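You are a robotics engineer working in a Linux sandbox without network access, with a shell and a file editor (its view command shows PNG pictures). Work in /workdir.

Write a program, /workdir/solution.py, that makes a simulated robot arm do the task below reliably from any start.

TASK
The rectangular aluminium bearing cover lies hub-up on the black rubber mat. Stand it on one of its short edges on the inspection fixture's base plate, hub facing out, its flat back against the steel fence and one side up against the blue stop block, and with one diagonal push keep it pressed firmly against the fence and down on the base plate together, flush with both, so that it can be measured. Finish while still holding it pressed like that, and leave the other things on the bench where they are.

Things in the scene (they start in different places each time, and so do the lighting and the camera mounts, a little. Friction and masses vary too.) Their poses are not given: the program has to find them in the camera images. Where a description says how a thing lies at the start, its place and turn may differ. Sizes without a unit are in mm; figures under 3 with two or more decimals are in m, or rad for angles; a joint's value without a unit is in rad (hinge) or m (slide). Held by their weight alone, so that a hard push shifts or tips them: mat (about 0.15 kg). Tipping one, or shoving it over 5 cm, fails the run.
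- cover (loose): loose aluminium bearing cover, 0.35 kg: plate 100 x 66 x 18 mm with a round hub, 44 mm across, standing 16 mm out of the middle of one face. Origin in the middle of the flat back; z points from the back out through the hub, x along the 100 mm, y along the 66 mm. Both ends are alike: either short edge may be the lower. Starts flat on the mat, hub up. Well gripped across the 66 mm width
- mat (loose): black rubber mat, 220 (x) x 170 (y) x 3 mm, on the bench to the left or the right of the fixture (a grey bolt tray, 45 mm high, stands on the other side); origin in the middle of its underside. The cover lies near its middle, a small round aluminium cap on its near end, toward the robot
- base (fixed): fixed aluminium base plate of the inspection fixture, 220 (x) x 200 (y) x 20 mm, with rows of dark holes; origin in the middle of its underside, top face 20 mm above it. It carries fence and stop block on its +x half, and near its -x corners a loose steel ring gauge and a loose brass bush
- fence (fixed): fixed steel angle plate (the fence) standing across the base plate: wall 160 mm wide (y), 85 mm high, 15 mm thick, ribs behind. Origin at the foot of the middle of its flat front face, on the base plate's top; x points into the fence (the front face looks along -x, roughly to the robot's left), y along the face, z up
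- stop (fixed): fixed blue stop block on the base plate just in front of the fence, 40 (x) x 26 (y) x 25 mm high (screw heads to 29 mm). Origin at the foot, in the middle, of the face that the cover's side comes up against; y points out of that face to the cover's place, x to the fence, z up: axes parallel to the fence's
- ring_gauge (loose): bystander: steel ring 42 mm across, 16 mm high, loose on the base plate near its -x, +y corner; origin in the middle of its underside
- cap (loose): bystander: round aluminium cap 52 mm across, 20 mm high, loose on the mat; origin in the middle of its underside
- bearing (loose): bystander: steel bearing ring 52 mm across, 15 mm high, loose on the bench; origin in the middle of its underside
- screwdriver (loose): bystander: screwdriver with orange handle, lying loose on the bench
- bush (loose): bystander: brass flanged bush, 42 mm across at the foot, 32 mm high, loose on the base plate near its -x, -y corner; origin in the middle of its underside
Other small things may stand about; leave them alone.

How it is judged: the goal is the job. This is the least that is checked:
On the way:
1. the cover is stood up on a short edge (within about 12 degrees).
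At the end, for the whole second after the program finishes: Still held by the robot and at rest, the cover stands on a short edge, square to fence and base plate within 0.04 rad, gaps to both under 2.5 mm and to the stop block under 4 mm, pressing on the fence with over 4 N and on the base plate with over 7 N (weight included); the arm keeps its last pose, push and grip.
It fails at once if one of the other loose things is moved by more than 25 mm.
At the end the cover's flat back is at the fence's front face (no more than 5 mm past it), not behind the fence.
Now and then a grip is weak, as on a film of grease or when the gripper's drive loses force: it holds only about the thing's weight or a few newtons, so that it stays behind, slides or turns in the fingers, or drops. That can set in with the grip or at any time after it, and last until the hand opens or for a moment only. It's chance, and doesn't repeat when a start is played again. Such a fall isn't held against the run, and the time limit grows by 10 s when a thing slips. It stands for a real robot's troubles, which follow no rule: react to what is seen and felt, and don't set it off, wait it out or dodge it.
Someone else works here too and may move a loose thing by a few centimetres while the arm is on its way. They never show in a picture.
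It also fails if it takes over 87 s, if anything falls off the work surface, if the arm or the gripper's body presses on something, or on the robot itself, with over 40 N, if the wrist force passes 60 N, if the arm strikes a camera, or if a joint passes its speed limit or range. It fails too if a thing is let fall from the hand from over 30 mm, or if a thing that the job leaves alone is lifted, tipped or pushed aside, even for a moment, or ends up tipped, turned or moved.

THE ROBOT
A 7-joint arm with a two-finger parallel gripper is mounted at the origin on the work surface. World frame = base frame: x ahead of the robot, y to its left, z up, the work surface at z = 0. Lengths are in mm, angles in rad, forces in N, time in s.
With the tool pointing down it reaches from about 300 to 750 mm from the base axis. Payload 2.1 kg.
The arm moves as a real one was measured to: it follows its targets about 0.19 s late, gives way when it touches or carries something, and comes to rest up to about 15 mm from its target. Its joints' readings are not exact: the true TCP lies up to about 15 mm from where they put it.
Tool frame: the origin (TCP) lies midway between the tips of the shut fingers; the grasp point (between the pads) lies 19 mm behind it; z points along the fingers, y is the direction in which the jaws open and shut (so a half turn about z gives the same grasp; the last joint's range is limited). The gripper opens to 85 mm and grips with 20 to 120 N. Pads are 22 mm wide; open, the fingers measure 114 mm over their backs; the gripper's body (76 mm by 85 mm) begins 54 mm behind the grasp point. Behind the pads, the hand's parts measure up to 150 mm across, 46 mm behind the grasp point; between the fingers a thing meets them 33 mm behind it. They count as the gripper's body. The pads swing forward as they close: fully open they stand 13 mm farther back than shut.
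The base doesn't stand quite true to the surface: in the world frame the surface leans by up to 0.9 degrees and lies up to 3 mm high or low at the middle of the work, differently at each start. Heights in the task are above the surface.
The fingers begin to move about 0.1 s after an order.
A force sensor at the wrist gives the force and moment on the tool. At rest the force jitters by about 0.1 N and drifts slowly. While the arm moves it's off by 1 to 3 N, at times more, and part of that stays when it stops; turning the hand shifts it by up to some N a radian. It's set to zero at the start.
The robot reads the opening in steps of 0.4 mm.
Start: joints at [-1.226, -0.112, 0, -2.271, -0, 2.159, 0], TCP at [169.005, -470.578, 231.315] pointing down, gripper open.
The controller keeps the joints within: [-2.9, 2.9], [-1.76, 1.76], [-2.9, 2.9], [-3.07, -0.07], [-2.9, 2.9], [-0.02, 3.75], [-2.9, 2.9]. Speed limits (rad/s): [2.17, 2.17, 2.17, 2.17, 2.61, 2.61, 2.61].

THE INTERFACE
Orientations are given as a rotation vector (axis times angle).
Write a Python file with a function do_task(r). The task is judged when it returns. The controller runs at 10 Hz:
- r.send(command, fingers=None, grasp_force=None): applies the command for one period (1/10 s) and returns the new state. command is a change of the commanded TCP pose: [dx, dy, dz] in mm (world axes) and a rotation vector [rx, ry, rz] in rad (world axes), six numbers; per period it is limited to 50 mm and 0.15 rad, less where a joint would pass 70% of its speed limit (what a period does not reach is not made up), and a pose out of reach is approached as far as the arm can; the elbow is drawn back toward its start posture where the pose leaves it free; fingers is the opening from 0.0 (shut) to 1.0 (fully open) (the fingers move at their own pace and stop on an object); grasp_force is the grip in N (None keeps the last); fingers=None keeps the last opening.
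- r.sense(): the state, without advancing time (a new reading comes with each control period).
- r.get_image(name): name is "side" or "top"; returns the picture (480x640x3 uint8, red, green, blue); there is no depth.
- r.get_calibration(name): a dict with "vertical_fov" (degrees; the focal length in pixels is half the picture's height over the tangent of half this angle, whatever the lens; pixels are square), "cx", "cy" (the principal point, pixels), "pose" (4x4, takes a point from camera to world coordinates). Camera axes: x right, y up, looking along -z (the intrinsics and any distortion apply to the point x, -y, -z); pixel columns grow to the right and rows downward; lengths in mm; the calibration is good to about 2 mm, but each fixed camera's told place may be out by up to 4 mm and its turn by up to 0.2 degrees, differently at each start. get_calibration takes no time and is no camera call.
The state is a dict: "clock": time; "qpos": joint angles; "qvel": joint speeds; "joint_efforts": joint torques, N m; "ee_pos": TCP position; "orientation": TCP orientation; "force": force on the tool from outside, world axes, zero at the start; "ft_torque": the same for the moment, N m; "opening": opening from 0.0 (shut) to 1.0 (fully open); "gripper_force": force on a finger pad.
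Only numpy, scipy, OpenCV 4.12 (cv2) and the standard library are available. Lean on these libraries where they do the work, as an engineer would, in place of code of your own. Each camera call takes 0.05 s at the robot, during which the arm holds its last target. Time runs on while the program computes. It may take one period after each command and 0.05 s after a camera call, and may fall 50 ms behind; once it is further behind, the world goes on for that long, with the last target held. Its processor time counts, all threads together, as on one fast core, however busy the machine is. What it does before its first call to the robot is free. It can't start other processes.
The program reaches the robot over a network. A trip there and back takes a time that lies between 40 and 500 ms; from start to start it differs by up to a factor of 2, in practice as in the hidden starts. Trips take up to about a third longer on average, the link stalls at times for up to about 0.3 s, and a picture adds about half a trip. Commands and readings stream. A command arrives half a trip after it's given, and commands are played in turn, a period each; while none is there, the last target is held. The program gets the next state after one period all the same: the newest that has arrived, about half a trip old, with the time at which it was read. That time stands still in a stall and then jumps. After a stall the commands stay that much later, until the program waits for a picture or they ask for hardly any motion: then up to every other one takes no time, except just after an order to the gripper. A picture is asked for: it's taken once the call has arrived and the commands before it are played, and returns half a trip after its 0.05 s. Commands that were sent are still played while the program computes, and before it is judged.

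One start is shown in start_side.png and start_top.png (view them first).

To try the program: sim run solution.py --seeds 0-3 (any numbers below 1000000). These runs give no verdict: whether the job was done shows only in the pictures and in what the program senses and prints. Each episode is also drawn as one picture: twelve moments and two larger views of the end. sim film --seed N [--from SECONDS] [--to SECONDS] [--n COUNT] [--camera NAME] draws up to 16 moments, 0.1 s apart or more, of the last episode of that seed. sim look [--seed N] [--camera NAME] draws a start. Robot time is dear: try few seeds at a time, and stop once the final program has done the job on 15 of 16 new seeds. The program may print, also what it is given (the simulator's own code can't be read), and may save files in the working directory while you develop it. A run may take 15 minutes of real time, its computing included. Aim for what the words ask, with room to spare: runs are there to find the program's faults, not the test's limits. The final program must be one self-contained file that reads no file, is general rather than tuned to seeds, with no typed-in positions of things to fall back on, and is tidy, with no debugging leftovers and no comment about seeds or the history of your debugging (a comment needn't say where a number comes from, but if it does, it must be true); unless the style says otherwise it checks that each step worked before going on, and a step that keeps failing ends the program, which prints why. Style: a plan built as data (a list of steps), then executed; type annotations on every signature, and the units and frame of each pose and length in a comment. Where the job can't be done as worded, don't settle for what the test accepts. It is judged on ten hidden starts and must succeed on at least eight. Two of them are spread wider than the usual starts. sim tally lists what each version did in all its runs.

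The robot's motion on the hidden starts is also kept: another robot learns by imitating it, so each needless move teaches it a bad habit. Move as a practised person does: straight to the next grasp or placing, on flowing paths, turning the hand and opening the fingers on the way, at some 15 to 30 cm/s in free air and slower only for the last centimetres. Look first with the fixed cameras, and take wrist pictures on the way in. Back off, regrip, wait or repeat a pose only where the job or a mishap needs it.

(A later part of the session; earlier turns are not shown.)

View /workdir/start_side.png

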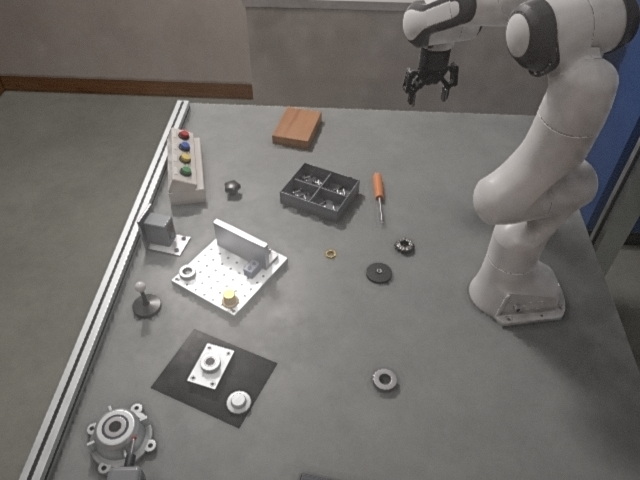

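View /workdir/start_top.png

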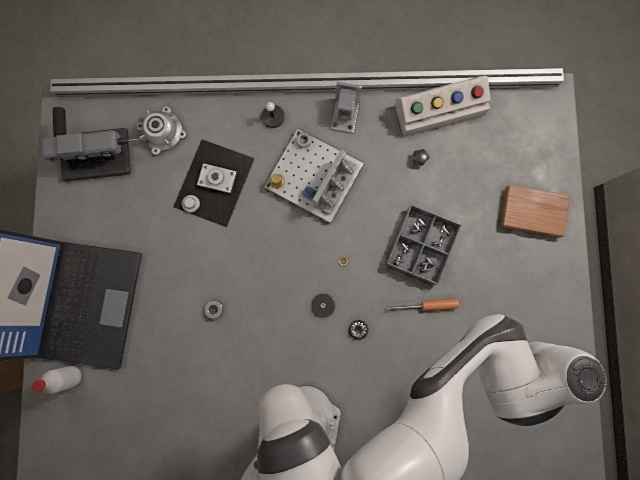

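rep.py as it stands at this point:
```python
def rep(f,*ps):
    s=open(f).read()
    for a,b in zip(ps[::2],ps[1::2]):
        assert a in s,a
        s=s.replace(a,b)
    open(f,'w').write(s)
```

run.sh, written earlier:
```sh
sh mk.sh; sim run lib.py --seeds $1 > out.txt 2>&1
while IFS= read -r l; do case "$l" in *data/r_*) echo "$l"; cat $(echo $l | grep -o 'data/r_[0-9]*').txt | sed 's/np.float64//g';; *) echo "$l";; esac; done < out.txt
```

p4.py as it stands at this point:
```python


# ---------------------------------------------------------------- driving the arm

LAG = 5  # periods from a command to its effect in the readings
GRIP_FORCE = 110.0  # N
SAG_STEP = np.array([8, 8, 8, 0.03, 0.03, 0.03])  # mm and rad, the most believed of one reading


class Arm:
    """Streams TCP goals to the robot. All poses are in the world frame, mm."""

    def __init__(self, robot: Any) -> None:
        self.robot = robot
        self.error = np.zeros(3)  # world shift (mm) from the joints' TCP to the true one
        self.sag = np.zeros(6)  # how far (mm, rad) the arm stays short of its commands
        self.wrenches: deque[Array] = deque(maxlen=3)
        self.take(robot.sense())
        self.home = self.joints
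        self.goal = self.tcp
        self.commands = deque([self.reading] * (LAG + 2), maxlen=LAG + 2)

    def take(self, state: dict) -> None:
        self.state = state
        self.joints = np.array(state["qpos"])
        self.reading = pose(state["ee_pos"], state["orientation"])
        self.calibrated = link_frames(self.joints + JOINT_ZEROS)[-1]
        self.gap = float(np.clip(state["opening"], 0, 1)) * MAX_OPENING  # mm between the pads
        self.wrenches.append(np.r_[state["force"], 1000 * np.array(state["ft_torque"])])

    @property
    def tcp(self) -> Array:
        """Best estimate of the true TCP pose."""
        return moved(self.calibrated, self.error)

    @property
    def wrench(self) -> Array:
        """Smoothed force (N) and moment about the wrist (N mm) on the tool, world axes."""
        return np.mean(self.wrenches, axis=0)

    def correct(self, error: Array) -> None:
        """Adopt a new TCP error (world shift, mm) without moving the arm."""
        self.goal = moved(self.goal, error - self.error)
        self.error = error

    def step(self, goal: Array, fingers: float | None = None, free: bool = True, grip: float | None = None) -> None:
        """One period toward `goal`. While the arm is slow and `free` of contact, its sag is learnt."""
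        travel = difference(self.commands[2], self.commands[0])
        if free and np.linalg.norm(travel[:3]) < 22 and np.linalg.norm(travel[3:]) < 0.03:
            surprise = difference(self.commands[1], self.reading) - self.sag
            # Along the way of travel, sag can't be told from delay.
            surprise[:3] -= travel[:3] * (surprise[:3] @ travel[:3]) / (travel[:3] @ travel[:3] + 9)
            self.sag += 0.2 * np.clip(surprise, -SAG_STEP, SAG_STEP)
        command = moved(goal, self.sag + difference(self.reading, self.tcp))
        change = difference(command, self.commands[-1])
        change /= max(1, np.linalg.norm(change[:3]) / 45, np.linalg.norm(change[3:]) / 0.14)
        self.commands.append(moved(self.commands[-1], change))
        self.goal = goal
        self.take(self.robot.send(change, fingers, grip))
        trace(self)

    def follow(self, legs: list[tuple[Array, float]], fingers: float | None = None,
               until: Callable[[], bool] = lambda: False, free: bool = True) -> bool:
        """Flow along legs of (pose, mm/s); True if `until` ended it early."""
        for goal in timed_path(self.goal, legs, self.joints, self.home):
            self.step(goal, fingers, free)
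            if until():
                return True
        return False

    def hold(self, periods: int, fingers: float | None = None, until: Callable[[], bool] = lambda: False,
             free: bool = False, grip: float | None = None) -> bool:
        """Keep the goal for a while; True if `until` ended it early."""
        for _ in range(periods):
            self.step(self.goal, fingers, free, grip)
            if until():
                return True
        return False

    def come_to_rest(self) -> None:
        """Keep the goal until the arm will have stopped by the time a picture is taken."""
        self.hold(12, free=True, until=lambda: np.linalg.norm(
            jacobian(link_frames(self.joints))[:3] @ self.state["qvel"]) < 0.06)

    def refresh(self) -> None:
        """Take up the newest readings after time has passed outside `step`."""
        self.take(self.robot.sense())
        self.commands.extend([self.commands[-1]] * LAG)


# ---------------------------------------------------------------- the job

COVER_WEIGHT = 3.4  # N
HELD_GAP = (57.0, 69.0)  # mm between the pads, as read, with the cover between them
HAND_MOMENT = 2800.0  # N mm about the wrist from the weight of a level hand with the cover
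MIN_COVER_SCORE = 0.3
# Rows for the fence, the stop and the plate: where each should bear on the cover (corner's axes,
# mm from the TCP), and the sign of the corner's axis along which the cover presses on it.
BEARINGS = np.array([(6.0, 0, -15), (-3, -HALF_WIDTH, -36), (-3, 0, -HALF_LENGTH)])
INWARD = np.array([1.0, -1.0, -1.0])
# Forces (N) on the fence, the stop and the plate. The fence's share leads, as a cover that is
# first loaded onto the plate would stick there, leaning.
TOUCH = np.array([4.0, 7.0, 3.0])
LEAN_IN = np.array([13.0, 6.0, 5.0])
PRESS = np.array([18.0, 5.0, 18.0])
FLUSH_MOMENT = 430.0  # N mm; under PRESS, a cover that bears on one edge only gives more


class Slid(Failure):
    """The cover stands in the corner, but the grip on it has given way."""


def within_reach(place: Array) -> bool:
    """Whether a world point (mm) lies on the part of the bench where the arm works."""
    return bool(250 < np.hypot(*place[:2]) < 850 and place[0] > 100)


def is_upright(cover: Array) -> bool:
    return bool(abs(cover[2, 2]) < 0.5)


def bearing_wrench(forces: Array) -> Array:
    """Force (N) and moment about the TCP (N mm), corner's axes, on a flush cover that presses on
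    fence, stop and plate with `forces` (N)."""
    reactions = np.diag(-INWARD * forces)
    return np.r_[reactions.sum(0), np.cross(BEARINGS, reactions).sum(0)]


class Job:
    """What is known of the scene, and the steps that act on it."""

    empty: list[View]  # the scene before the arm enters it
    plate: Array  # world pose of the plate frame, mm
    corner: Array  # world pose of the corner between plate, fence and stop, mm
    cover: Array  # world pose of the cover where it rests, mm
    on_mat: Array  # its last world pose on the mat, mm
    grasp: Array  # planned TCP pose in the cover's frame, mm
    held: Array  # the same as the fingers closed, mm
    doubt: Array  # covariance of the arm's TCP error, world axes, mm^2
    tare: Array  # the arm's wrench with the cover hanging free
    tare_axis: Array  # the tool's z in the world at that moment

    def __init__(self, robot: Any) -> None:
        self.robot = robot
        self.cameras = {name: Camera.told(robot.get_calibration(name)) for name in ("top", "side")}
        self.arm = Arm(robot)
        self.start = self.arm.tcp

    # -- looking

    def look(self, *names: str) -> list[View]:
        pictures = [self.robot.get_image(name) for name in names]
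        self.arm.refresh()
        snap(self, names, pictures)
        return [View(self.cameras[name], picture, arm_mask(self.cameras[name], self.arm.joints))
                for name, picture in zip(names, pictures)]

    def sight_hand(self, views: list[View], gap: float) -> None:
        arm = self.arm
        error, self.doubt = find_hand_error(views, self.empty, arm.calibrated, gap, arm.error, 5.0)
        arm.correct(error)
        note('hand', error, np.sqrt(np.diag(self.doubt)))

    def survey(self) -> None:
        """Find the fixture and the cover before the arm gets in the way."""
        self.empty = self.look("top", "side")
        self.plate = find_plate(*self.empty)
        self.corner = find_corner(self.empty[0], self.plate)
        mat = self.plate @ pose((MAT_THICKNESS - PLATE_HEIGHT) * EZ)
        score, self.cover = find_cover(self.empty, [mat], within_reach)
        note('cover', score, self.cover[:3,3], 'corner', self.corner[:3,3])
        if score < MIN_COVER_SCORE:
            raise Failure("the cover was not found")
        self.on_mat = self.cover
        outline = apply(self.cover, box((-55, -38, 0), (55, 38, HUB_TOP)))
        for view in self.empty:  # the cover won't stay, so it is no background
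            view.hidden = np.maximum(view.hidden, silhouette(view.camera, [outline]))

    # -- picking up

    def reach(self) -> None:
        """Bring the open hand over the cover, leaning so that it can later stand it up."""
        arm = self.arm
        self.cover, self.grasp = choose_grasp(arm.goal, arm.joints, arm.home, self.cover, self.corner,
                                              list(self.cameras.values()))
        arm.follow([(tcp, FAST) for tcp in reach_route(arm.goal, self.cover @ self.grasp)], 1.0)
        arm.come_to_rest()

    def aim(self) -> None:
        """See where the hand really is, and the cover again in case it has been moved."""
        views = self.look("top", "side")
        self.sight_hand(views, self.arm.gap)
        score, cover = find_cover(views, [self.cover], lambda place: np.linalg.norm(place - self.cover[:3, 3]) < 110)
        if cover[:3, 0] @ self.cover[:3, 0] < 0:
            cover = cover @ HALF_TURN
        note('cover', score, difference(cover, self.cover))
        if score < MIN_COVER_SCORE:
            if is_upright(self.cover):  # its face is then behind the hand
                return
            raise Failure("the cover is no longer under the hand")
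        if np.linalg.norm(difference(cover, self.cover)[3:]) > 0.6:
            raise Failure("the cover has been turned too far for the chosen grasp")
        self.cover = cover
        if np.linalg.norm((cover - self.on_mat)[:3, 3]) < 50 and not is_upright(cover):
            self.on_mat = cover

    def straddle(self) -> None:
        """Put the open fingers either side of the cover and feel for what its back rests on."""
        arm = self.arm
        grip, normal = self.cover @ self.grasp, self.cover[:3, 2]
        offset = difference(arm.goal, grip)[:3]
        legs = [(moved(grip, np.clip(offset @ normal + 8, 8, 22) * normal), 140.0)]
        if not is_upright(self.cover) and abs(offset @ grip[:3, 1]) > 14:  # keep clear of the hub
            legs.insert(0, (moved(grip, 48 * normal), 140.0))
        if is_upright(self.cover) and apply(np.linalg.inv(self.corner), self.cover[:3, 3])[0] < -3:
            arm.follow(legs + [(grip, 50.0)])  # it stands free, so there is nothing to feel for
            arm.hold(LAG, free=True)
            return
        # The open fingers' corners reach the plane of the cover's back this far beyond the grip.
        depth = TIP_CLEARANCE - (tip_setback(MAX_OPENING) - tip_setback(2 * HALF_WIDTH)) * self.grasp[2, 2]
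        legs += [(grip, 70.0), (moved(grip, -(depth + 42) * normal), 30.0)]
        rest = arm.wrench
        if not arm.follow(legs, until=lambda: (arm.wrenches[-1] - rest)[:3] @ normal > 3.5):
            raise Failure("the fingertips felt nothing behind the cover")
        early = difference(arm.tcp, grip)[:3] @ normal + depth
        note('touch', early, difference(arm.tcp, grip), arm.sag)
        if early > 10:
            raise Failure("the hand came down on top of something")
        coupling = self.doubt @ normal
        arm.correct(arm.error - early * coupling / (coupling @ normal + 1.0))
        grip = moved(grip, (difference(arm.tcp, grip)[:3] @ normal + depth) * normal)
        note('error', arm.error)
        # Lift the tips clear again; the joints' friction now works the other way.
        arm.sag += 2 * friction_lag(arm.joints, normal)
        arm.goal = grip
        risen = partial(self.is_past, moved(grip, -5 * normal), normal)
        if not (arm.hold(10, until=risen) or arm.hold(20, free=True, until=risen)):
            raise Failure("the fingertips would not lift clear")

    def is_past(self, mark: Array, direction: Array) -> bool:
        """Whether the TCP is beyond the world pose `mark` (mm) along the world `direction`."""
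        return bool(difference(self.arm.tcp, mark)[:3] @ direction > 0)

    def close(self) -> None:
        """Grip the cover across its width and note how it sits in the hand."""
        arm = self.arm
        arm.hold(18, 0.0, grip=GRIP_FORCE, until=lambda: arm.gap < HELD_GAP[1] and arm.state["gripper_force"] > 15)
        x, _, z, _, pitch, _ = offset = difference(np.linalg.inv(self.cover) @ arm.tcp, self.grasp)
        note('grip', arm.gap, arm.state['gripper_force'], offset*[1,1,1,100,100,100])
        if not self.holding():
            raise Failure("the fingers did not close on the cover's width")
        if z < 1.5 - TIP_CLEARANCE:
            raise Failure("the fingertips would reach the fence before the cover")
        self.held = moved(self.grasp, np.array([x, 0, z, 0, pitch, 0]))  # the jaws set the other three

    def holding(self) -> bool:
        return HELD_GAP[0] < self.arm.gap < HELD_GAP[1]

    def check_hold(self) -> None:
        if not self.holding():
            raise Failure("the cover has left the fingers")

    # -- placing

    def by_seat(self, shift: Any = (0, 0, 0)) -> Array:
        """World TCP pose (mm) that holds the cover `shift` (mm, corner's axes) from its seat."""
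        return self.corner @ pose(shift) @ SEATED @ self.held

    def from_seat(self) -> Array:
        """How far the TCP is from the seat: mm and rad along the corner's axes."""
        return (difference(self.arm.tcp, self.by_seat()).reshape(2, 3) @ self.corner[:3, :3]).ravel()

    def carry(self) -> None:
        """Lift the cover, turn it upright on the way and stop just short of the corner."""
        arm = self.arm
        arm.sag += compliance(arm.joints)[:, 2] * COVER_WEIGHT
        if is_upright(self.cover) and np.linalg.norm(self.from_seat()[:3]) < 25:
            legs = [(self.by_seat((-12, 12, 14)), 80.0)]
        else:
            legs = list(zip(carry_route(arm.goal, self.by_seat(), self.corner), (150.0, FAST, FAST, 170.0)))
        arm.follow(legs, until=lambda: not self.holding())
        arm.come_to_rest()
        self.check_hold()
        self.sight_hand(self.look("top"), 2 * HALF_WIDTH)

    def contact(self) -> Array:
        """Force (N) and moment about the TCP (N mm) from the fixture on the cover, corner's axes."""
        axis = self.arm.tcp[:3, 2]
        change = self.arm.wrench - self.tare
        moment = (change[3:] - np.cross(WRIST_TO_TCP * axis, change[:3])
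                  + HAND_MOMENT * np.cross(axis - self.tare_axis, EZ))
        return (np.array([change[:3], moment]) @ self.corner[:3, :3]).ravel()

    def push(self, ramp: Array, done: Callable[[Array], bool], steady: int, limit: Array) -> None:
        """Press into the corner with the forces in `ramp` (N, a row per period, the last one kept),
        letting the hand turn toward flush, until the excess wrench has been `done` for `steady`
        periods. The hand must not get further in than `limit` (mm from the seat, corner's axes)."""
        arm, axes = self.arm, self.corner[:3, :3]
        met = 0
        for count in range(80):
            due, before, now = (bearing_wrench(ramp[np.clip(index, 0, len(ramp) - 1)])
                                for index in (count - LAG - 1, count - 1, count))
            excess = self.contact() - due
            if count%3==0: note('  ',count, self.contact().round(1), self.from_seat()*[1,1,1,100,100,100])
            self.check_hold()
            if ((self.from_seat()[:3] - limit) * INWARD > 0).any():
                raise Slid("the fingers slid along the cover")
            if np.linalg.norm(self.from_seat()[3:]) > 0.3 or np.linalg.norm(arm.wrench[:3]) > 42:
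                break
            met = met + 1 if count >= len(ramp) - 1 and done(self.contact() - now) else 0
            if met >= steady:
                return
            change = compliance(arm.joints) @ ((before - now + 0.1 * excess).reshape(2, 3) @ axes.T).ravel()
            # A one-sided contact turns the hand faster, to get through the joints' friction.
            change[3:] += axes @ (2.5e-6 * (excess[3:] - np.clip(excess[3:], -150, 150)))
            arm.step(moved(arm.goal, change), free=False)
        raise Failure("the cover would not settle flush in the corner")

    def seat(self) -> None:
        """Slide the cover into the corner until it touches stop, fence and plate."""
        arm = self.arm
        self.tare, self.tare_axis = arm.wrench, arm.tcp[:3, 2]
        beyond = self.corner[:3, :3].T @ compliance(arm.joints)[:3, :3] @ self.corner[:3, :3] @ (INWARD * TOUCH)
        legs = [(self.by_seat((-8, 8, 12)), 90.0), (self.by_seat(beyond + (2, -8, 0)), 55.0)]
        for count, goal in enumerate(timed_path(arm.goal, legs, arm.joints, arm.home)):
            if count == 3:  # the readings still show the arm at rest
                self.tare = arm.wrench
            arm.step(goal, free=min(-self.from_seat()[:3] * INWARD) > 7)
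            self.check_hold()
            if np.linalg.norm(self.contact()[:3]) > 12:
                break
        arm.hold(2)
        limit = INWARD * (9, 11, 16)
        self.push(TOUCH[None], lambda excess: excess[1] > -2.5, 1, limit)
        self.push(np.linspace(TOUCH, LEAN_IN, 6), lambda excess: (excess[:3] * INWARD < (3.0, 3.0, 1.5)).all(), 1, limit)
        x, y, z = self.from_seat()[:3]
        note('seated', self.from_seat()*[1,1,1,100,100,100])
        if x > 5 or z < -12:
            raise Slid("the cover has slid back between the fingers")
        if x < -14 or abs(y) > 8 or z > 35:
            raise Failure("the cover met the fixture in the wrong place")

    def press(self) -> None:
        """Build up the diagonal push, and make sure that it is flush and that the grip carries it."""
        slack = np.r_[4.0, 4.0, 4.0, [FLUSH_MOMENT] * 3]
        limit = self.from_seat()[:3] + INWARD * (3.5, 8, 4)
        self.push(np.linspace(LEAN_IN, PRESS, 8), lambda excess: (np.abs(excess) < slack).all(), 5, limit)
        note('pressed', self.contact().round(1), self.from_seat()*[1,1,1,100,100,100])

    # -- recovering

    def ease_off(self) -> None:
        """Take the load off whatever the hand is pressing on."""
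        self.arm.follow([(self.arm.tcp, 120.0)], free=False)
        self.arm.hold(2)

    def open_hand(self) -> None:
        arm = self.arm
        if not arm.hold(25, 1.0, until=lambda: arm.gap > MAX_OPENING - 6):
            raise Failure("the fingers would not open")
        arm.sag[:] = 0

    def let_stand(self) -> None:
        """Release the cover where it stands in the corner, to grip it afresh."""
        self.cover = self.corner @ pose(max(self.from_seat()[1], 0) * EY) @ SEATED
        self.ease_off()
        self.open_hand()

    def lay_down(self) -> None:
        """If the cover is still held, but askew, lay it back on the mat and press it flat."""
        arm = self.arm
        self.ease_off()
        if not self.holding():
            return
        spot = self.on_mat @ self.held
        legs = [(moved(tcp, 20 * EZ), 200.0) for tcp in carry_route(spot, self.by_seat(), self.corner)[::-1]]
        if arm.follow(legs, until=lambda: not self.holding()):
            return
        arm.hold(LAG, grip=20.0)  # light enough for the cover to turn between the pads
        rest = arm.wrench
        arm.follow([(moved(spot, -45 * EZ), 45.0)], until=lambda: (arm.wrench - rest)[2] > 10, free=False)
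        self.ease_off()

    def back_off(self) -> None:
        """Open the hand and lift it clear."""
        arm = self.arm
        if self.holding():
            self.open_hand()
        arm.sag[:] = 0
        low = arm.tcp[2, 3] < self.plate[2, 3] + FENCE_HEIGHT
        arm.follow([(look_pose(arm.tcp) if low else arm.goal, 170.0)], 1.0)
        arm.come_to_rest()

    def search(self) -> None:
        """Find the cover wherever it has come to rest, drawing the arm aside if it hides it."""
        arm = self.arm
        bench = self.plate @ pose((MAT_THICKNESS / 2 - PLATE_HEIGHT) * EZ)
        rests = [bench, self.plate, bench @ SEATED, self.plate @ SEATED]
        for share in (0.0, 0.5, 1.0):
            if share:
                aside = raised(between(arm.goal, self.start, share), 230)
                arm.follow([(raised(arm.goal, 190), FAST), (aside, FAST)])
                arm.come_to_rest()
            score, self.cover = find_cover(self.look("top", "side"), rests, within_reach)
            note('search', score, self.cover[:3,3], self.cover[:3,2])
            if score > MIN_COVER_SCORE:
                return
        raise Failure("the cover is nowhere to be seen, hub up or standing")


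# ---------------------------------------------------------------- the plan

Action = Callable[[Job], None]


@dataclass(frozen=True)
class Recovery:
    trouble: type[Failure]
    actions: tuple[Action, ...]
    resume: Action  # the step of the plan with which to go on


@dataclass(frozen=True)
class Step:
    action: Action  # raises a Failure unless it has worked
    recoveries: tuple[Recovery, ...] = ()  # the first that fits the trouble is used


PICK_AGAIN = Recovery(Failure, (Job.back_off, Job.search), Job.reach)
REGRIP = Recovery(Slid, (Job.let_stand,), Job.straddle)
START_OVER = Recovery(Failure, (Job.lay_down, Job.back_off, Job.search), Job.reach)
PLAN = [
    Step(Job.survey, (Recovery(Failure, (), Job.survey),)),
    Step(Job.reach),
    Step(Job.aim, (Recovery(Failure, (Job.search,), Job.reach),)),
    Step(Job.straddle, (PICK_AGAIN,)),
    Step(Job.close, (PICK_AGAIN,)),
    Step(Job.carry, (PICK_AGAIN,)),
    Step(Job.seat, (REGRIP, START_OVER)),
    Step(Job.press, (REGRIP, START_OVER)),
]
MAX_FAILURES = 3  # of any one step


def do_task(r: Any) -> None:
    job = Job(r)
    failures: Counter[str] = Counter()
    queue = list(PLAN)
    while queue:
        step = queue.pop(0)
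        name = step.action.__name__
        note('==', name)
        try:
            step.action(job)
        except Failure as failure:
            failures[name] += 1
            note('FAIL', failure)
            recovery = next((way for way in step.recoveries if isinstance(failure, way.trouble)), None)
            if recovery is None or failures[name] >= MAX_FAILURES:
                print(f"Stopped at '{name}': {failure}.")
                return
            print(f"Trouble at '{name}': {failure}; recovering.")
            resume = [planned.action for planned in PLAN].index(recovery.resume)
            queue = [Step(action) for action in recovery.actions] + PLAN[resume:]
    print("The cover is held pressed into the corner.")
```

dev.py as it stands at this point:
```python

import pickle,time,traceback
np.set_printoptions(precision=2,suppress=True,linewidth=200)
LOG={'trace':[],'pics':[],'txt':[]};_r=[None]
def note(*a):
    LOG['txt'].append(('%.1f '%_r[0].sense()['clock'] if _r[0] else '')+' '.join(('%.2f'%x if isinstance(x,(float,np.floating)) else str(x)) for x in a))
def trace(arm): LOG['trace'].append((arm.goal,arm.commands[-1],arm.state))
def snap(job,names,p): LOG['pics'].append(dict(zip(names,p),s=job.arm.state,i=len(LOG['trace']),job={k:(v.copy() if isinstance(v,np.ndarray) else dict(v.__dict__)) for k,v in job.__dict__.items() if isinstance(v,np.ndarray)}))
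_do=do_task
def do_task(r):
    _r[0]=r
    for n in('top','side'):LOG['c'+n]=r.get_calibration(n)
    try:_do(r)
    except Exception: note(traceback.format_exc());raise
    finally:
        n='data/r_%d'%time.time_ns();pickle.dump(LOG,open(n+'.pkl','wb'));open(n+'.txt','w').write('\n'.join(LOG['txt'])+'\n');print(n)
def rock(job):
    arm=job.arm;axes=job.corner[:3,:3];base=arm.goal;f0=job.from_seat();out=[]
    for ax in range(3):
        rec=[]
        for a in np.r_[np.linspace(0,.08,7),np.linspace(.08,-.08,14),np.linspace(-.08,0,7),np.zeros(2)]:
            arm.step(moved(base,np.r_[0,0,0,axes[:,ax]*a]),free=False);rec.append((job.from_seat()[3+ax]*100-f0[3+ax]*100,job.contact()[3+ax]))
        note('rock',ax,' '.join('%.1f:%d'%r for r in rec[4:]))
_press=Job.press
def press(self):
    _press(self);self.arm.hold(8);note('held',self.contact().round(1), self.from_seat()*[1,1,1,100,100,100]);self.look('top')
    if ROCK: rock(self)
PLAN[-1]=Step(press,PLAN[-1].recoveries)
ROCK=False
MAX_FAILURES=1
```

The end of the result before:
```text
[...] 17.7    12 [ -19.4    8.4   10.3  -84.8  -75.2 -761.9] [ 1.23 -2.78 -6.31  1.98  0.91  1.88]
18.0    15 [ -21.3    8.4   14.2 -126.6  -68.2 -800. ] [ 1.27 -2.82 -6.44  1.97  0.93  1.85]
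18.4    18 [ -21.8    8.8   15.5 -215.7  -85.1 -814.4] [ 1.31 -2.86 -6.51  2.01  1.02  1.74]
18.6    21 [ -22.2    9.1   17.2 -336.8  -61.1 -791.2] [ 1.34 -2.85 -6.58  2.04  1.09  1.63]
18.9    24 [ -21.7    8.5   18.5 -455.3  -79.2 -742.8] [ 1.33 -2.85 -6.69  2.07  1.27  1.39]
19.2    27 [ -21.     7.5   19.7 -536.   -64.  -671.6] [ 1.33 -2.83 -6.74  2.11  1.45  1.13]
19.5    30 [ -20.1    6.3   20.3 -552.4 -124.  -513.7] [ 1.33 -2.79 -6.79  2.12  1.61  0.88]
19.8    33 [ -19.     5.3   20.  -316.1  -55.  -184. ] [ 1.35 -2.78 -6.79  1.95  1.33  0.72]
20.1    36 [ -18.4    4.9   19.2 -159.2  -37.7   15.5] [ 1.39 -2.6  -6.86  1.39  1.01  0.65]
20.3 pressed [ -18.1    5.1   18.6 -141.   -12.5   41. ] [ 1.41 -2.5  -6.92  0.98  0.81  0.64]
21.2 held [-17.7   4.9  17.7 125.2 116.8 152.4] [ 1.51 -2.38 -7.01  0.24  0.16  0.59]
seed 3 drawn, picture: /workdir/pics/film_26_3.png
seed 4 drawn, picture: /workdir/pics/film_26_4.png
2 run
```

```bash
cd /workdir; python3 - <<'E'
from rep import rep
rep('p4.py','''        arm.sag += 2 * friction_lag(arm.joints, normal)
''','''        reversal = 2 * friction_lag(arm.joints, normal)
        reversal[:3] -= 0.55 * (reversal[:3] @ normal) * normal  # this part of the sag was never learnt
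        arm.sag += reversal
''',
'''        beyond = self.corner[:3, :3].T @ compliance(arm.joints)[:3, :3] @ self.corner[:3, :3] @ (INWARD * TOUCH)
        legs = [(self.by_seat((-8, 8, 12)), 90.0), (self.by_seat(beyond + (2, -8, 0)), 55.0)]
''','''        legs = [(self.by_seat((-8, 8, 11)), 90.0),
                (moved(self.by_seat((1, -6, -2)), self.give(-bearing_wrench(TOUCH))), 55.0)]
''',
'''    def push(self''','''    def give(self, wrench: Array) -> Array:
        """World shift (mm) and turn (rad) of the TCP under a wrench (N, N mm) in the corner's axes."""
        return compliance(self.arm.joints) @ (wrench.reshape(2, 3) @ self.corner[:3, :3].T).ravel()

    def push(self''',
'compliance(arm.joints) @ ((before - now + 0.1 * excess).reshape(2, 3) @ axes.T).ravel()','self.give(before - now + 0.1 * excess)',
'INWARD * (3.5, 8, 4)','INWARD * (3, 8, 9)','PRESS = np.array([18.0, 5.0, 18.0])','PRESS = np.array([18.0, 4.0, 20.0])',
'TOUCH = np.array([4.0, 7.0, 3.0])','TOUCH = np.array([4.0, 7.0, 4.0])','LEAN_IN = np.array([13.0, 6.0, 5.0])','LEAN_IN = np.array([13.0, 5.0, 6.0])')
rep('dev.py','ROCK=False','ROCK=True')
rep('p4.py','if count%3==0','if count%5==0')
E
sh run.sh 5-6
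```

```text
seed 5: ran (30.96 s, 0.4 s of it while the program computed)
  peaks (forces smoothed over 0.04 s; joint_speed as a share of its limit): {'wrist_N': 26.32, 'joint_speed': 0.47}
  printed:
    The cover is held pressed into the corner.
    data/r_1799215099201307246
0.0 == survey
1.2 cover 0.77 [574.15 333.73   5.85] corner [582.24 -31.06  19.6 ]
1.2 == reach
1.2 plan 28.00 [23.02 35.25 37.72] [3.73 1.43] 0.61 [ 0.53  0.61 -0.11 -2.05 -1.17  3.13  1.34] [ 0.42  1.07 -0.26 -1.14 -0.56  1.45 -0.78]
6.0 == aim
6.9 hand [ 5.36 -1.73  0.02] [2.01 3.22 4.3 ]
6.9 cover 0.55 [ 0.37 -0.12 -0.    0.   -0.    0.01]
6.9 == straddle
8.6 touch 0.75 [-1.04  0.2  -9.47  0.    0.01 -0.01] [ 6.12  6.81  1.93  0.01 -0.01  0.01]
8.6 error [ 5.5  -1.86 -0.69]
9.3 == close
9.9 grip 63.06 127.20 [-5.4   0.53 -1.11  0.26  0.98  1.89]
9.9 == carry
14.0 hand [-1.73 -3.14 -2.97] [1.99 1.69 4.91]
14.0 == seat
15.7    0 [ -2.6   6.2   5.4 116.5 133.7 -83. ] [ 0.97 -0.   -0.48 -1.44 -1.75  1.26]
15.7    0 [ -2.6   6.2   5.4 116.5 133.7 -83. ] [ 0.97 -0.   -0.48 -1.44 -1.75  1.26]
16.1    5 [  -2.8    7.5    6.1   64.9  181.5 -153.2] [ 3.21 -0.08 -0.39 -1.25 -2.22  1.54]
16.7    10 [ -9.8   5.7   7.9 -65.  443.3 170.4] [ 4.44 -0.08 -0.33 -1.01 -2.12  1.12]
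16.8 seated [ 4.49 -0.08 -0.31 -0.99 -2.12  1.09]
16.8 == press
16.8    0 [ -10.7    5.6    8.1 -120.4  464.3  227. ] [ 4.49 -0.08 -0.31 -0.99 -2.12  1.09]
17.3    5 [-11.5   5.1   7.6 -84.7 427.6 371.5] [ 4.54 -0.08 -0.31 -1.02 -2.    1.05]
17.8    10 [ -16.     5.2   14.7 -112.9  478.1 -139.6] [ 4.7  -0.07 -0.68 -1.25 -2.1   1.36]
18.3    15 [ -19.     5.6   19.3 -184.4  511.9 -597.6] [ 4.72 -0.09 -0.87 -1.41 -2.07  1.47]
18.8    20 [ -19.1    5.2   19.4   -5.9  467.4 -369.1] [ 4.76 -0.1  -0.92 -1.56 -1.82  1.37]
19.1 pressed [ -18.9    4.9   19.5  107.7  456.9 -169.9] [ 4.75 -0.09 -0.91 -1.6  -1.71  1.32]
19.9 held [-18.3   4.3  19.6 224.5 446.2  95. ] [ 4.72 -0.07 -0.93 -1.63 -1.58  1.25]
23.3 rock 0 0.0:216 0.1:107 0.2:-91 0.5:-365 1.1:-578 1.7:-689 2.5:-713 2.9:-697 3.1:-692 3.1:-664 3.0:-600 2.9:-487 2.6:-315 2.0:-210 1.2:-152 0.2:-108 -0.1:124 -0.3:468 -0.6:802 -1.4:973 -2.2:1036 -2.9:1037 -2.9:1003 -2.9:972 -2.9:911 -2.8:808
26.3 rock 1 0.6:266 0.8:243 1.0:210 1.8:49 2.9:-179 3.8:-451 4.7:-715 5.5:-881 5.6:-937 5.6:-901 5.6:-880 5.6:-860 5.5:-847 5.1:-744 4.2:-571 3.1:-331 2.0:-175 1.0:8 -0.0:198 -0.8:454 -2.1:743 -2.7:956 -3.0:1113 -3.0:1130 -3.0:1136 -3.0:1102
29.4 rock 2 0.0:58 0.2:-124 0.4:-452 0.8:-748 1.4:-940 2.5:-959 3.6:-968 3.6:-942 5.1:-952 5.1:-882 5.1:-832 5.1:-807 5.0:-748 4.6:-630 3.7:-510 2.9:-482 1.4:-425 0.6:-401 -0.7:17 -1.4:393 -2.2:719 -3.4:715 -4.3:669 -4.4:648 -4.4:636 -4.4:633
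seed 6: ran (32.55 s, 0.35 s of it while the program computed)
  peaks (forces smoothed over 0.04 s; joint_speed as a share of its limit): {'wrist_N': 27.95, 'joint_speed': 0.42}
  printed:
    The cover is held pressed into the corner.
    data/r_1799215100930953304
0.0 == survey
1.2 cover 0.77 [653.86 215.45   3.83] corner [448.92 -23.2   21.8 ]
1.2 == reach
1.3 plan 34.00 [7.81 7.84 7.95] [1.31 0.59] 0.70 [-0.31  0.76  0.62 -2.02  0.55  3.05 -1.44] [ 0.45  0.59 -0.17 -1.92 -0.63  1.75 -0.54]
5.8 == aim
7.0 hand [-0.3   1.56  1.59] [1.39 2.99 3.86]
7.0 cover 0.75 [ 0.13  0.17 -0.    0.   -0.    0.  ]
7.0 == straddle
8.7 touch 4.00 [-0.99  0.26 -5.86  0.01  0.   -0.  ] [ 8.76  3.76  1.67  0.   -0.02  0.  ]
8.7 error [ 0.52 -0.92 -2.17]
9.5 == close
10.2 grip 62.67 125.59 [-3.54  2.54 -0.52  0.39  0.69 -0.58]
10.2 == carry
13.9 hand [-1.98 -2.79 -2.61] [1.46 1.52 5.07]
13.9 == seat
15.5    0 [ -0.9   3.7   0.9 170.4 -11.9  -9.2] [ 0.3  -0.19  7.14 -2.06 -2.42 -0.8 ]
15.6    0 [ -0.6   4.8   1.1 188.9   5.  -24.8] [ 1.49 -0.85  5.76 -2.06 -2.56 -0.8 ]
16.2    5 [ -1.8   8.5   3.7 134.2  11.8 -83.5] [ 2.38 -1.09  1.88 -1.24 -2.8   0.27]
16.7    10 [  -7.5    7.3    5.    -8.4   78.5 -362.1] [ 4.07 -1.04  2.07 -0.98 -3.31  0.44]
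16.9 seated [ 4.23 -0.97  2.18 -0.88 -3.51  0.53]
16.9 == press
16.9    0 [ -11.6    6.     5.9  -97.8  114.9 -484.3] [ 4.23 -0.97  2.18 -0.88 -3.51  0.53]
17.3    5 [ -14.8    4.9    6.7 -165.9  148.5 -504.1] [ 4.34 -0.99  2.27 -0.69 -3.59  0.38]
17.9    10 [ -17.8    4.5   10.8 -333.6  149.8 -268.9] [ 4.54 -1.13  2.14 -0.54 -3.62  0.15]
18.3    15 [ -20.4    4.5   18.6 -369.7  214.9 -190.7] [ 4.55 -1.22  1.92 -0.56 -3.63  0.13]
18.9    20 [ -20.5    5.5   20.5 -263.1  222.9 -347.1] [ 4.54 -1.21  1.76 -0.88 -3.45  0.17]
19.4    25 [ -20.4    6.7   20.9 -260.5  147.7 -601.8] [ 4.46 -1.14  1.63 -1.27 -3.22  0.24]
19.9    30 [ -19.6    6.4   20.4 -124.3   83.5 -469.6] [ 4.36 -1.02  1.48 -1.78 -3.01  0.21]
20.4    35 [-18.8   5.   20.1 150.   82.4 -56.4] [ 4.43 -0.96  1.46 -1.92 -2.94  0.06]
20.4 pressed [-18.8   5.   20.1 150.   82.4 -56.4] [ 4.43 -0.96  1.46 -1.92 -2.94  0.06]
21.2 held [-17.6   3.4  19.7 379.2  92.8 347.1] [ 4.34 -0.92  1.49 -1.97 -2.97 -0.01]
24.8 rock 0 0.0:398 0.0:380 0.0:331 0.1:225 0.2:41 0.4:-248 0.7:-524 1.0:-712 1.4:-771 1.5:-771 1.5:-765 1.5:-720 1.4:-605 1.1:-418 0.7:-260 0.1:-102 -0.1:174 -0.2:496 -0.5:752 -1.2:842 -3.3:895 -4.1:906 -4.7:892 -4.8:883 -4.8:874 -4.7:828
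27.8 rock 1 -0.3:225 -0.3:237 -0.3:229 -0.0:155 0.8:13 1.2:-110 1.9:-273 2.8:-443 3.5:-604 4.1:-716 4.1:-743 4.1:-767 4.1:-780 4.1:-776 3.7:-694 3.1:-551 2.2:-355 1.4:-208 0.0:-17 -1.0:206 -2.0:536 -3.0:775 -3.4:921 -3.9:953 -4.1:1002 -4.1:1048
30.8 rock 2 -1.1:385 -1.1:373 -1.0:354 -0.7:352 -0.2:340 0.6:-62 1.0:-438 1.6:-841 2.1:-850 2.1:-859 2.1:-847 2.1:-817 2.1:-756 1.8:-636 1.4:-493 0.5:-371 0.0:-111 -0.4:173 -1.3:497 -2.3:620 -3.2:636 -4.2:656 -5.3:631 -5.7:636 -5.7:626 -5.7:624
seed 5 drawn, picture: /workdir/pics/film_28_5.png
seed 6 drawn, picture: /workdir/pics/film_28_6.png
2 run
```

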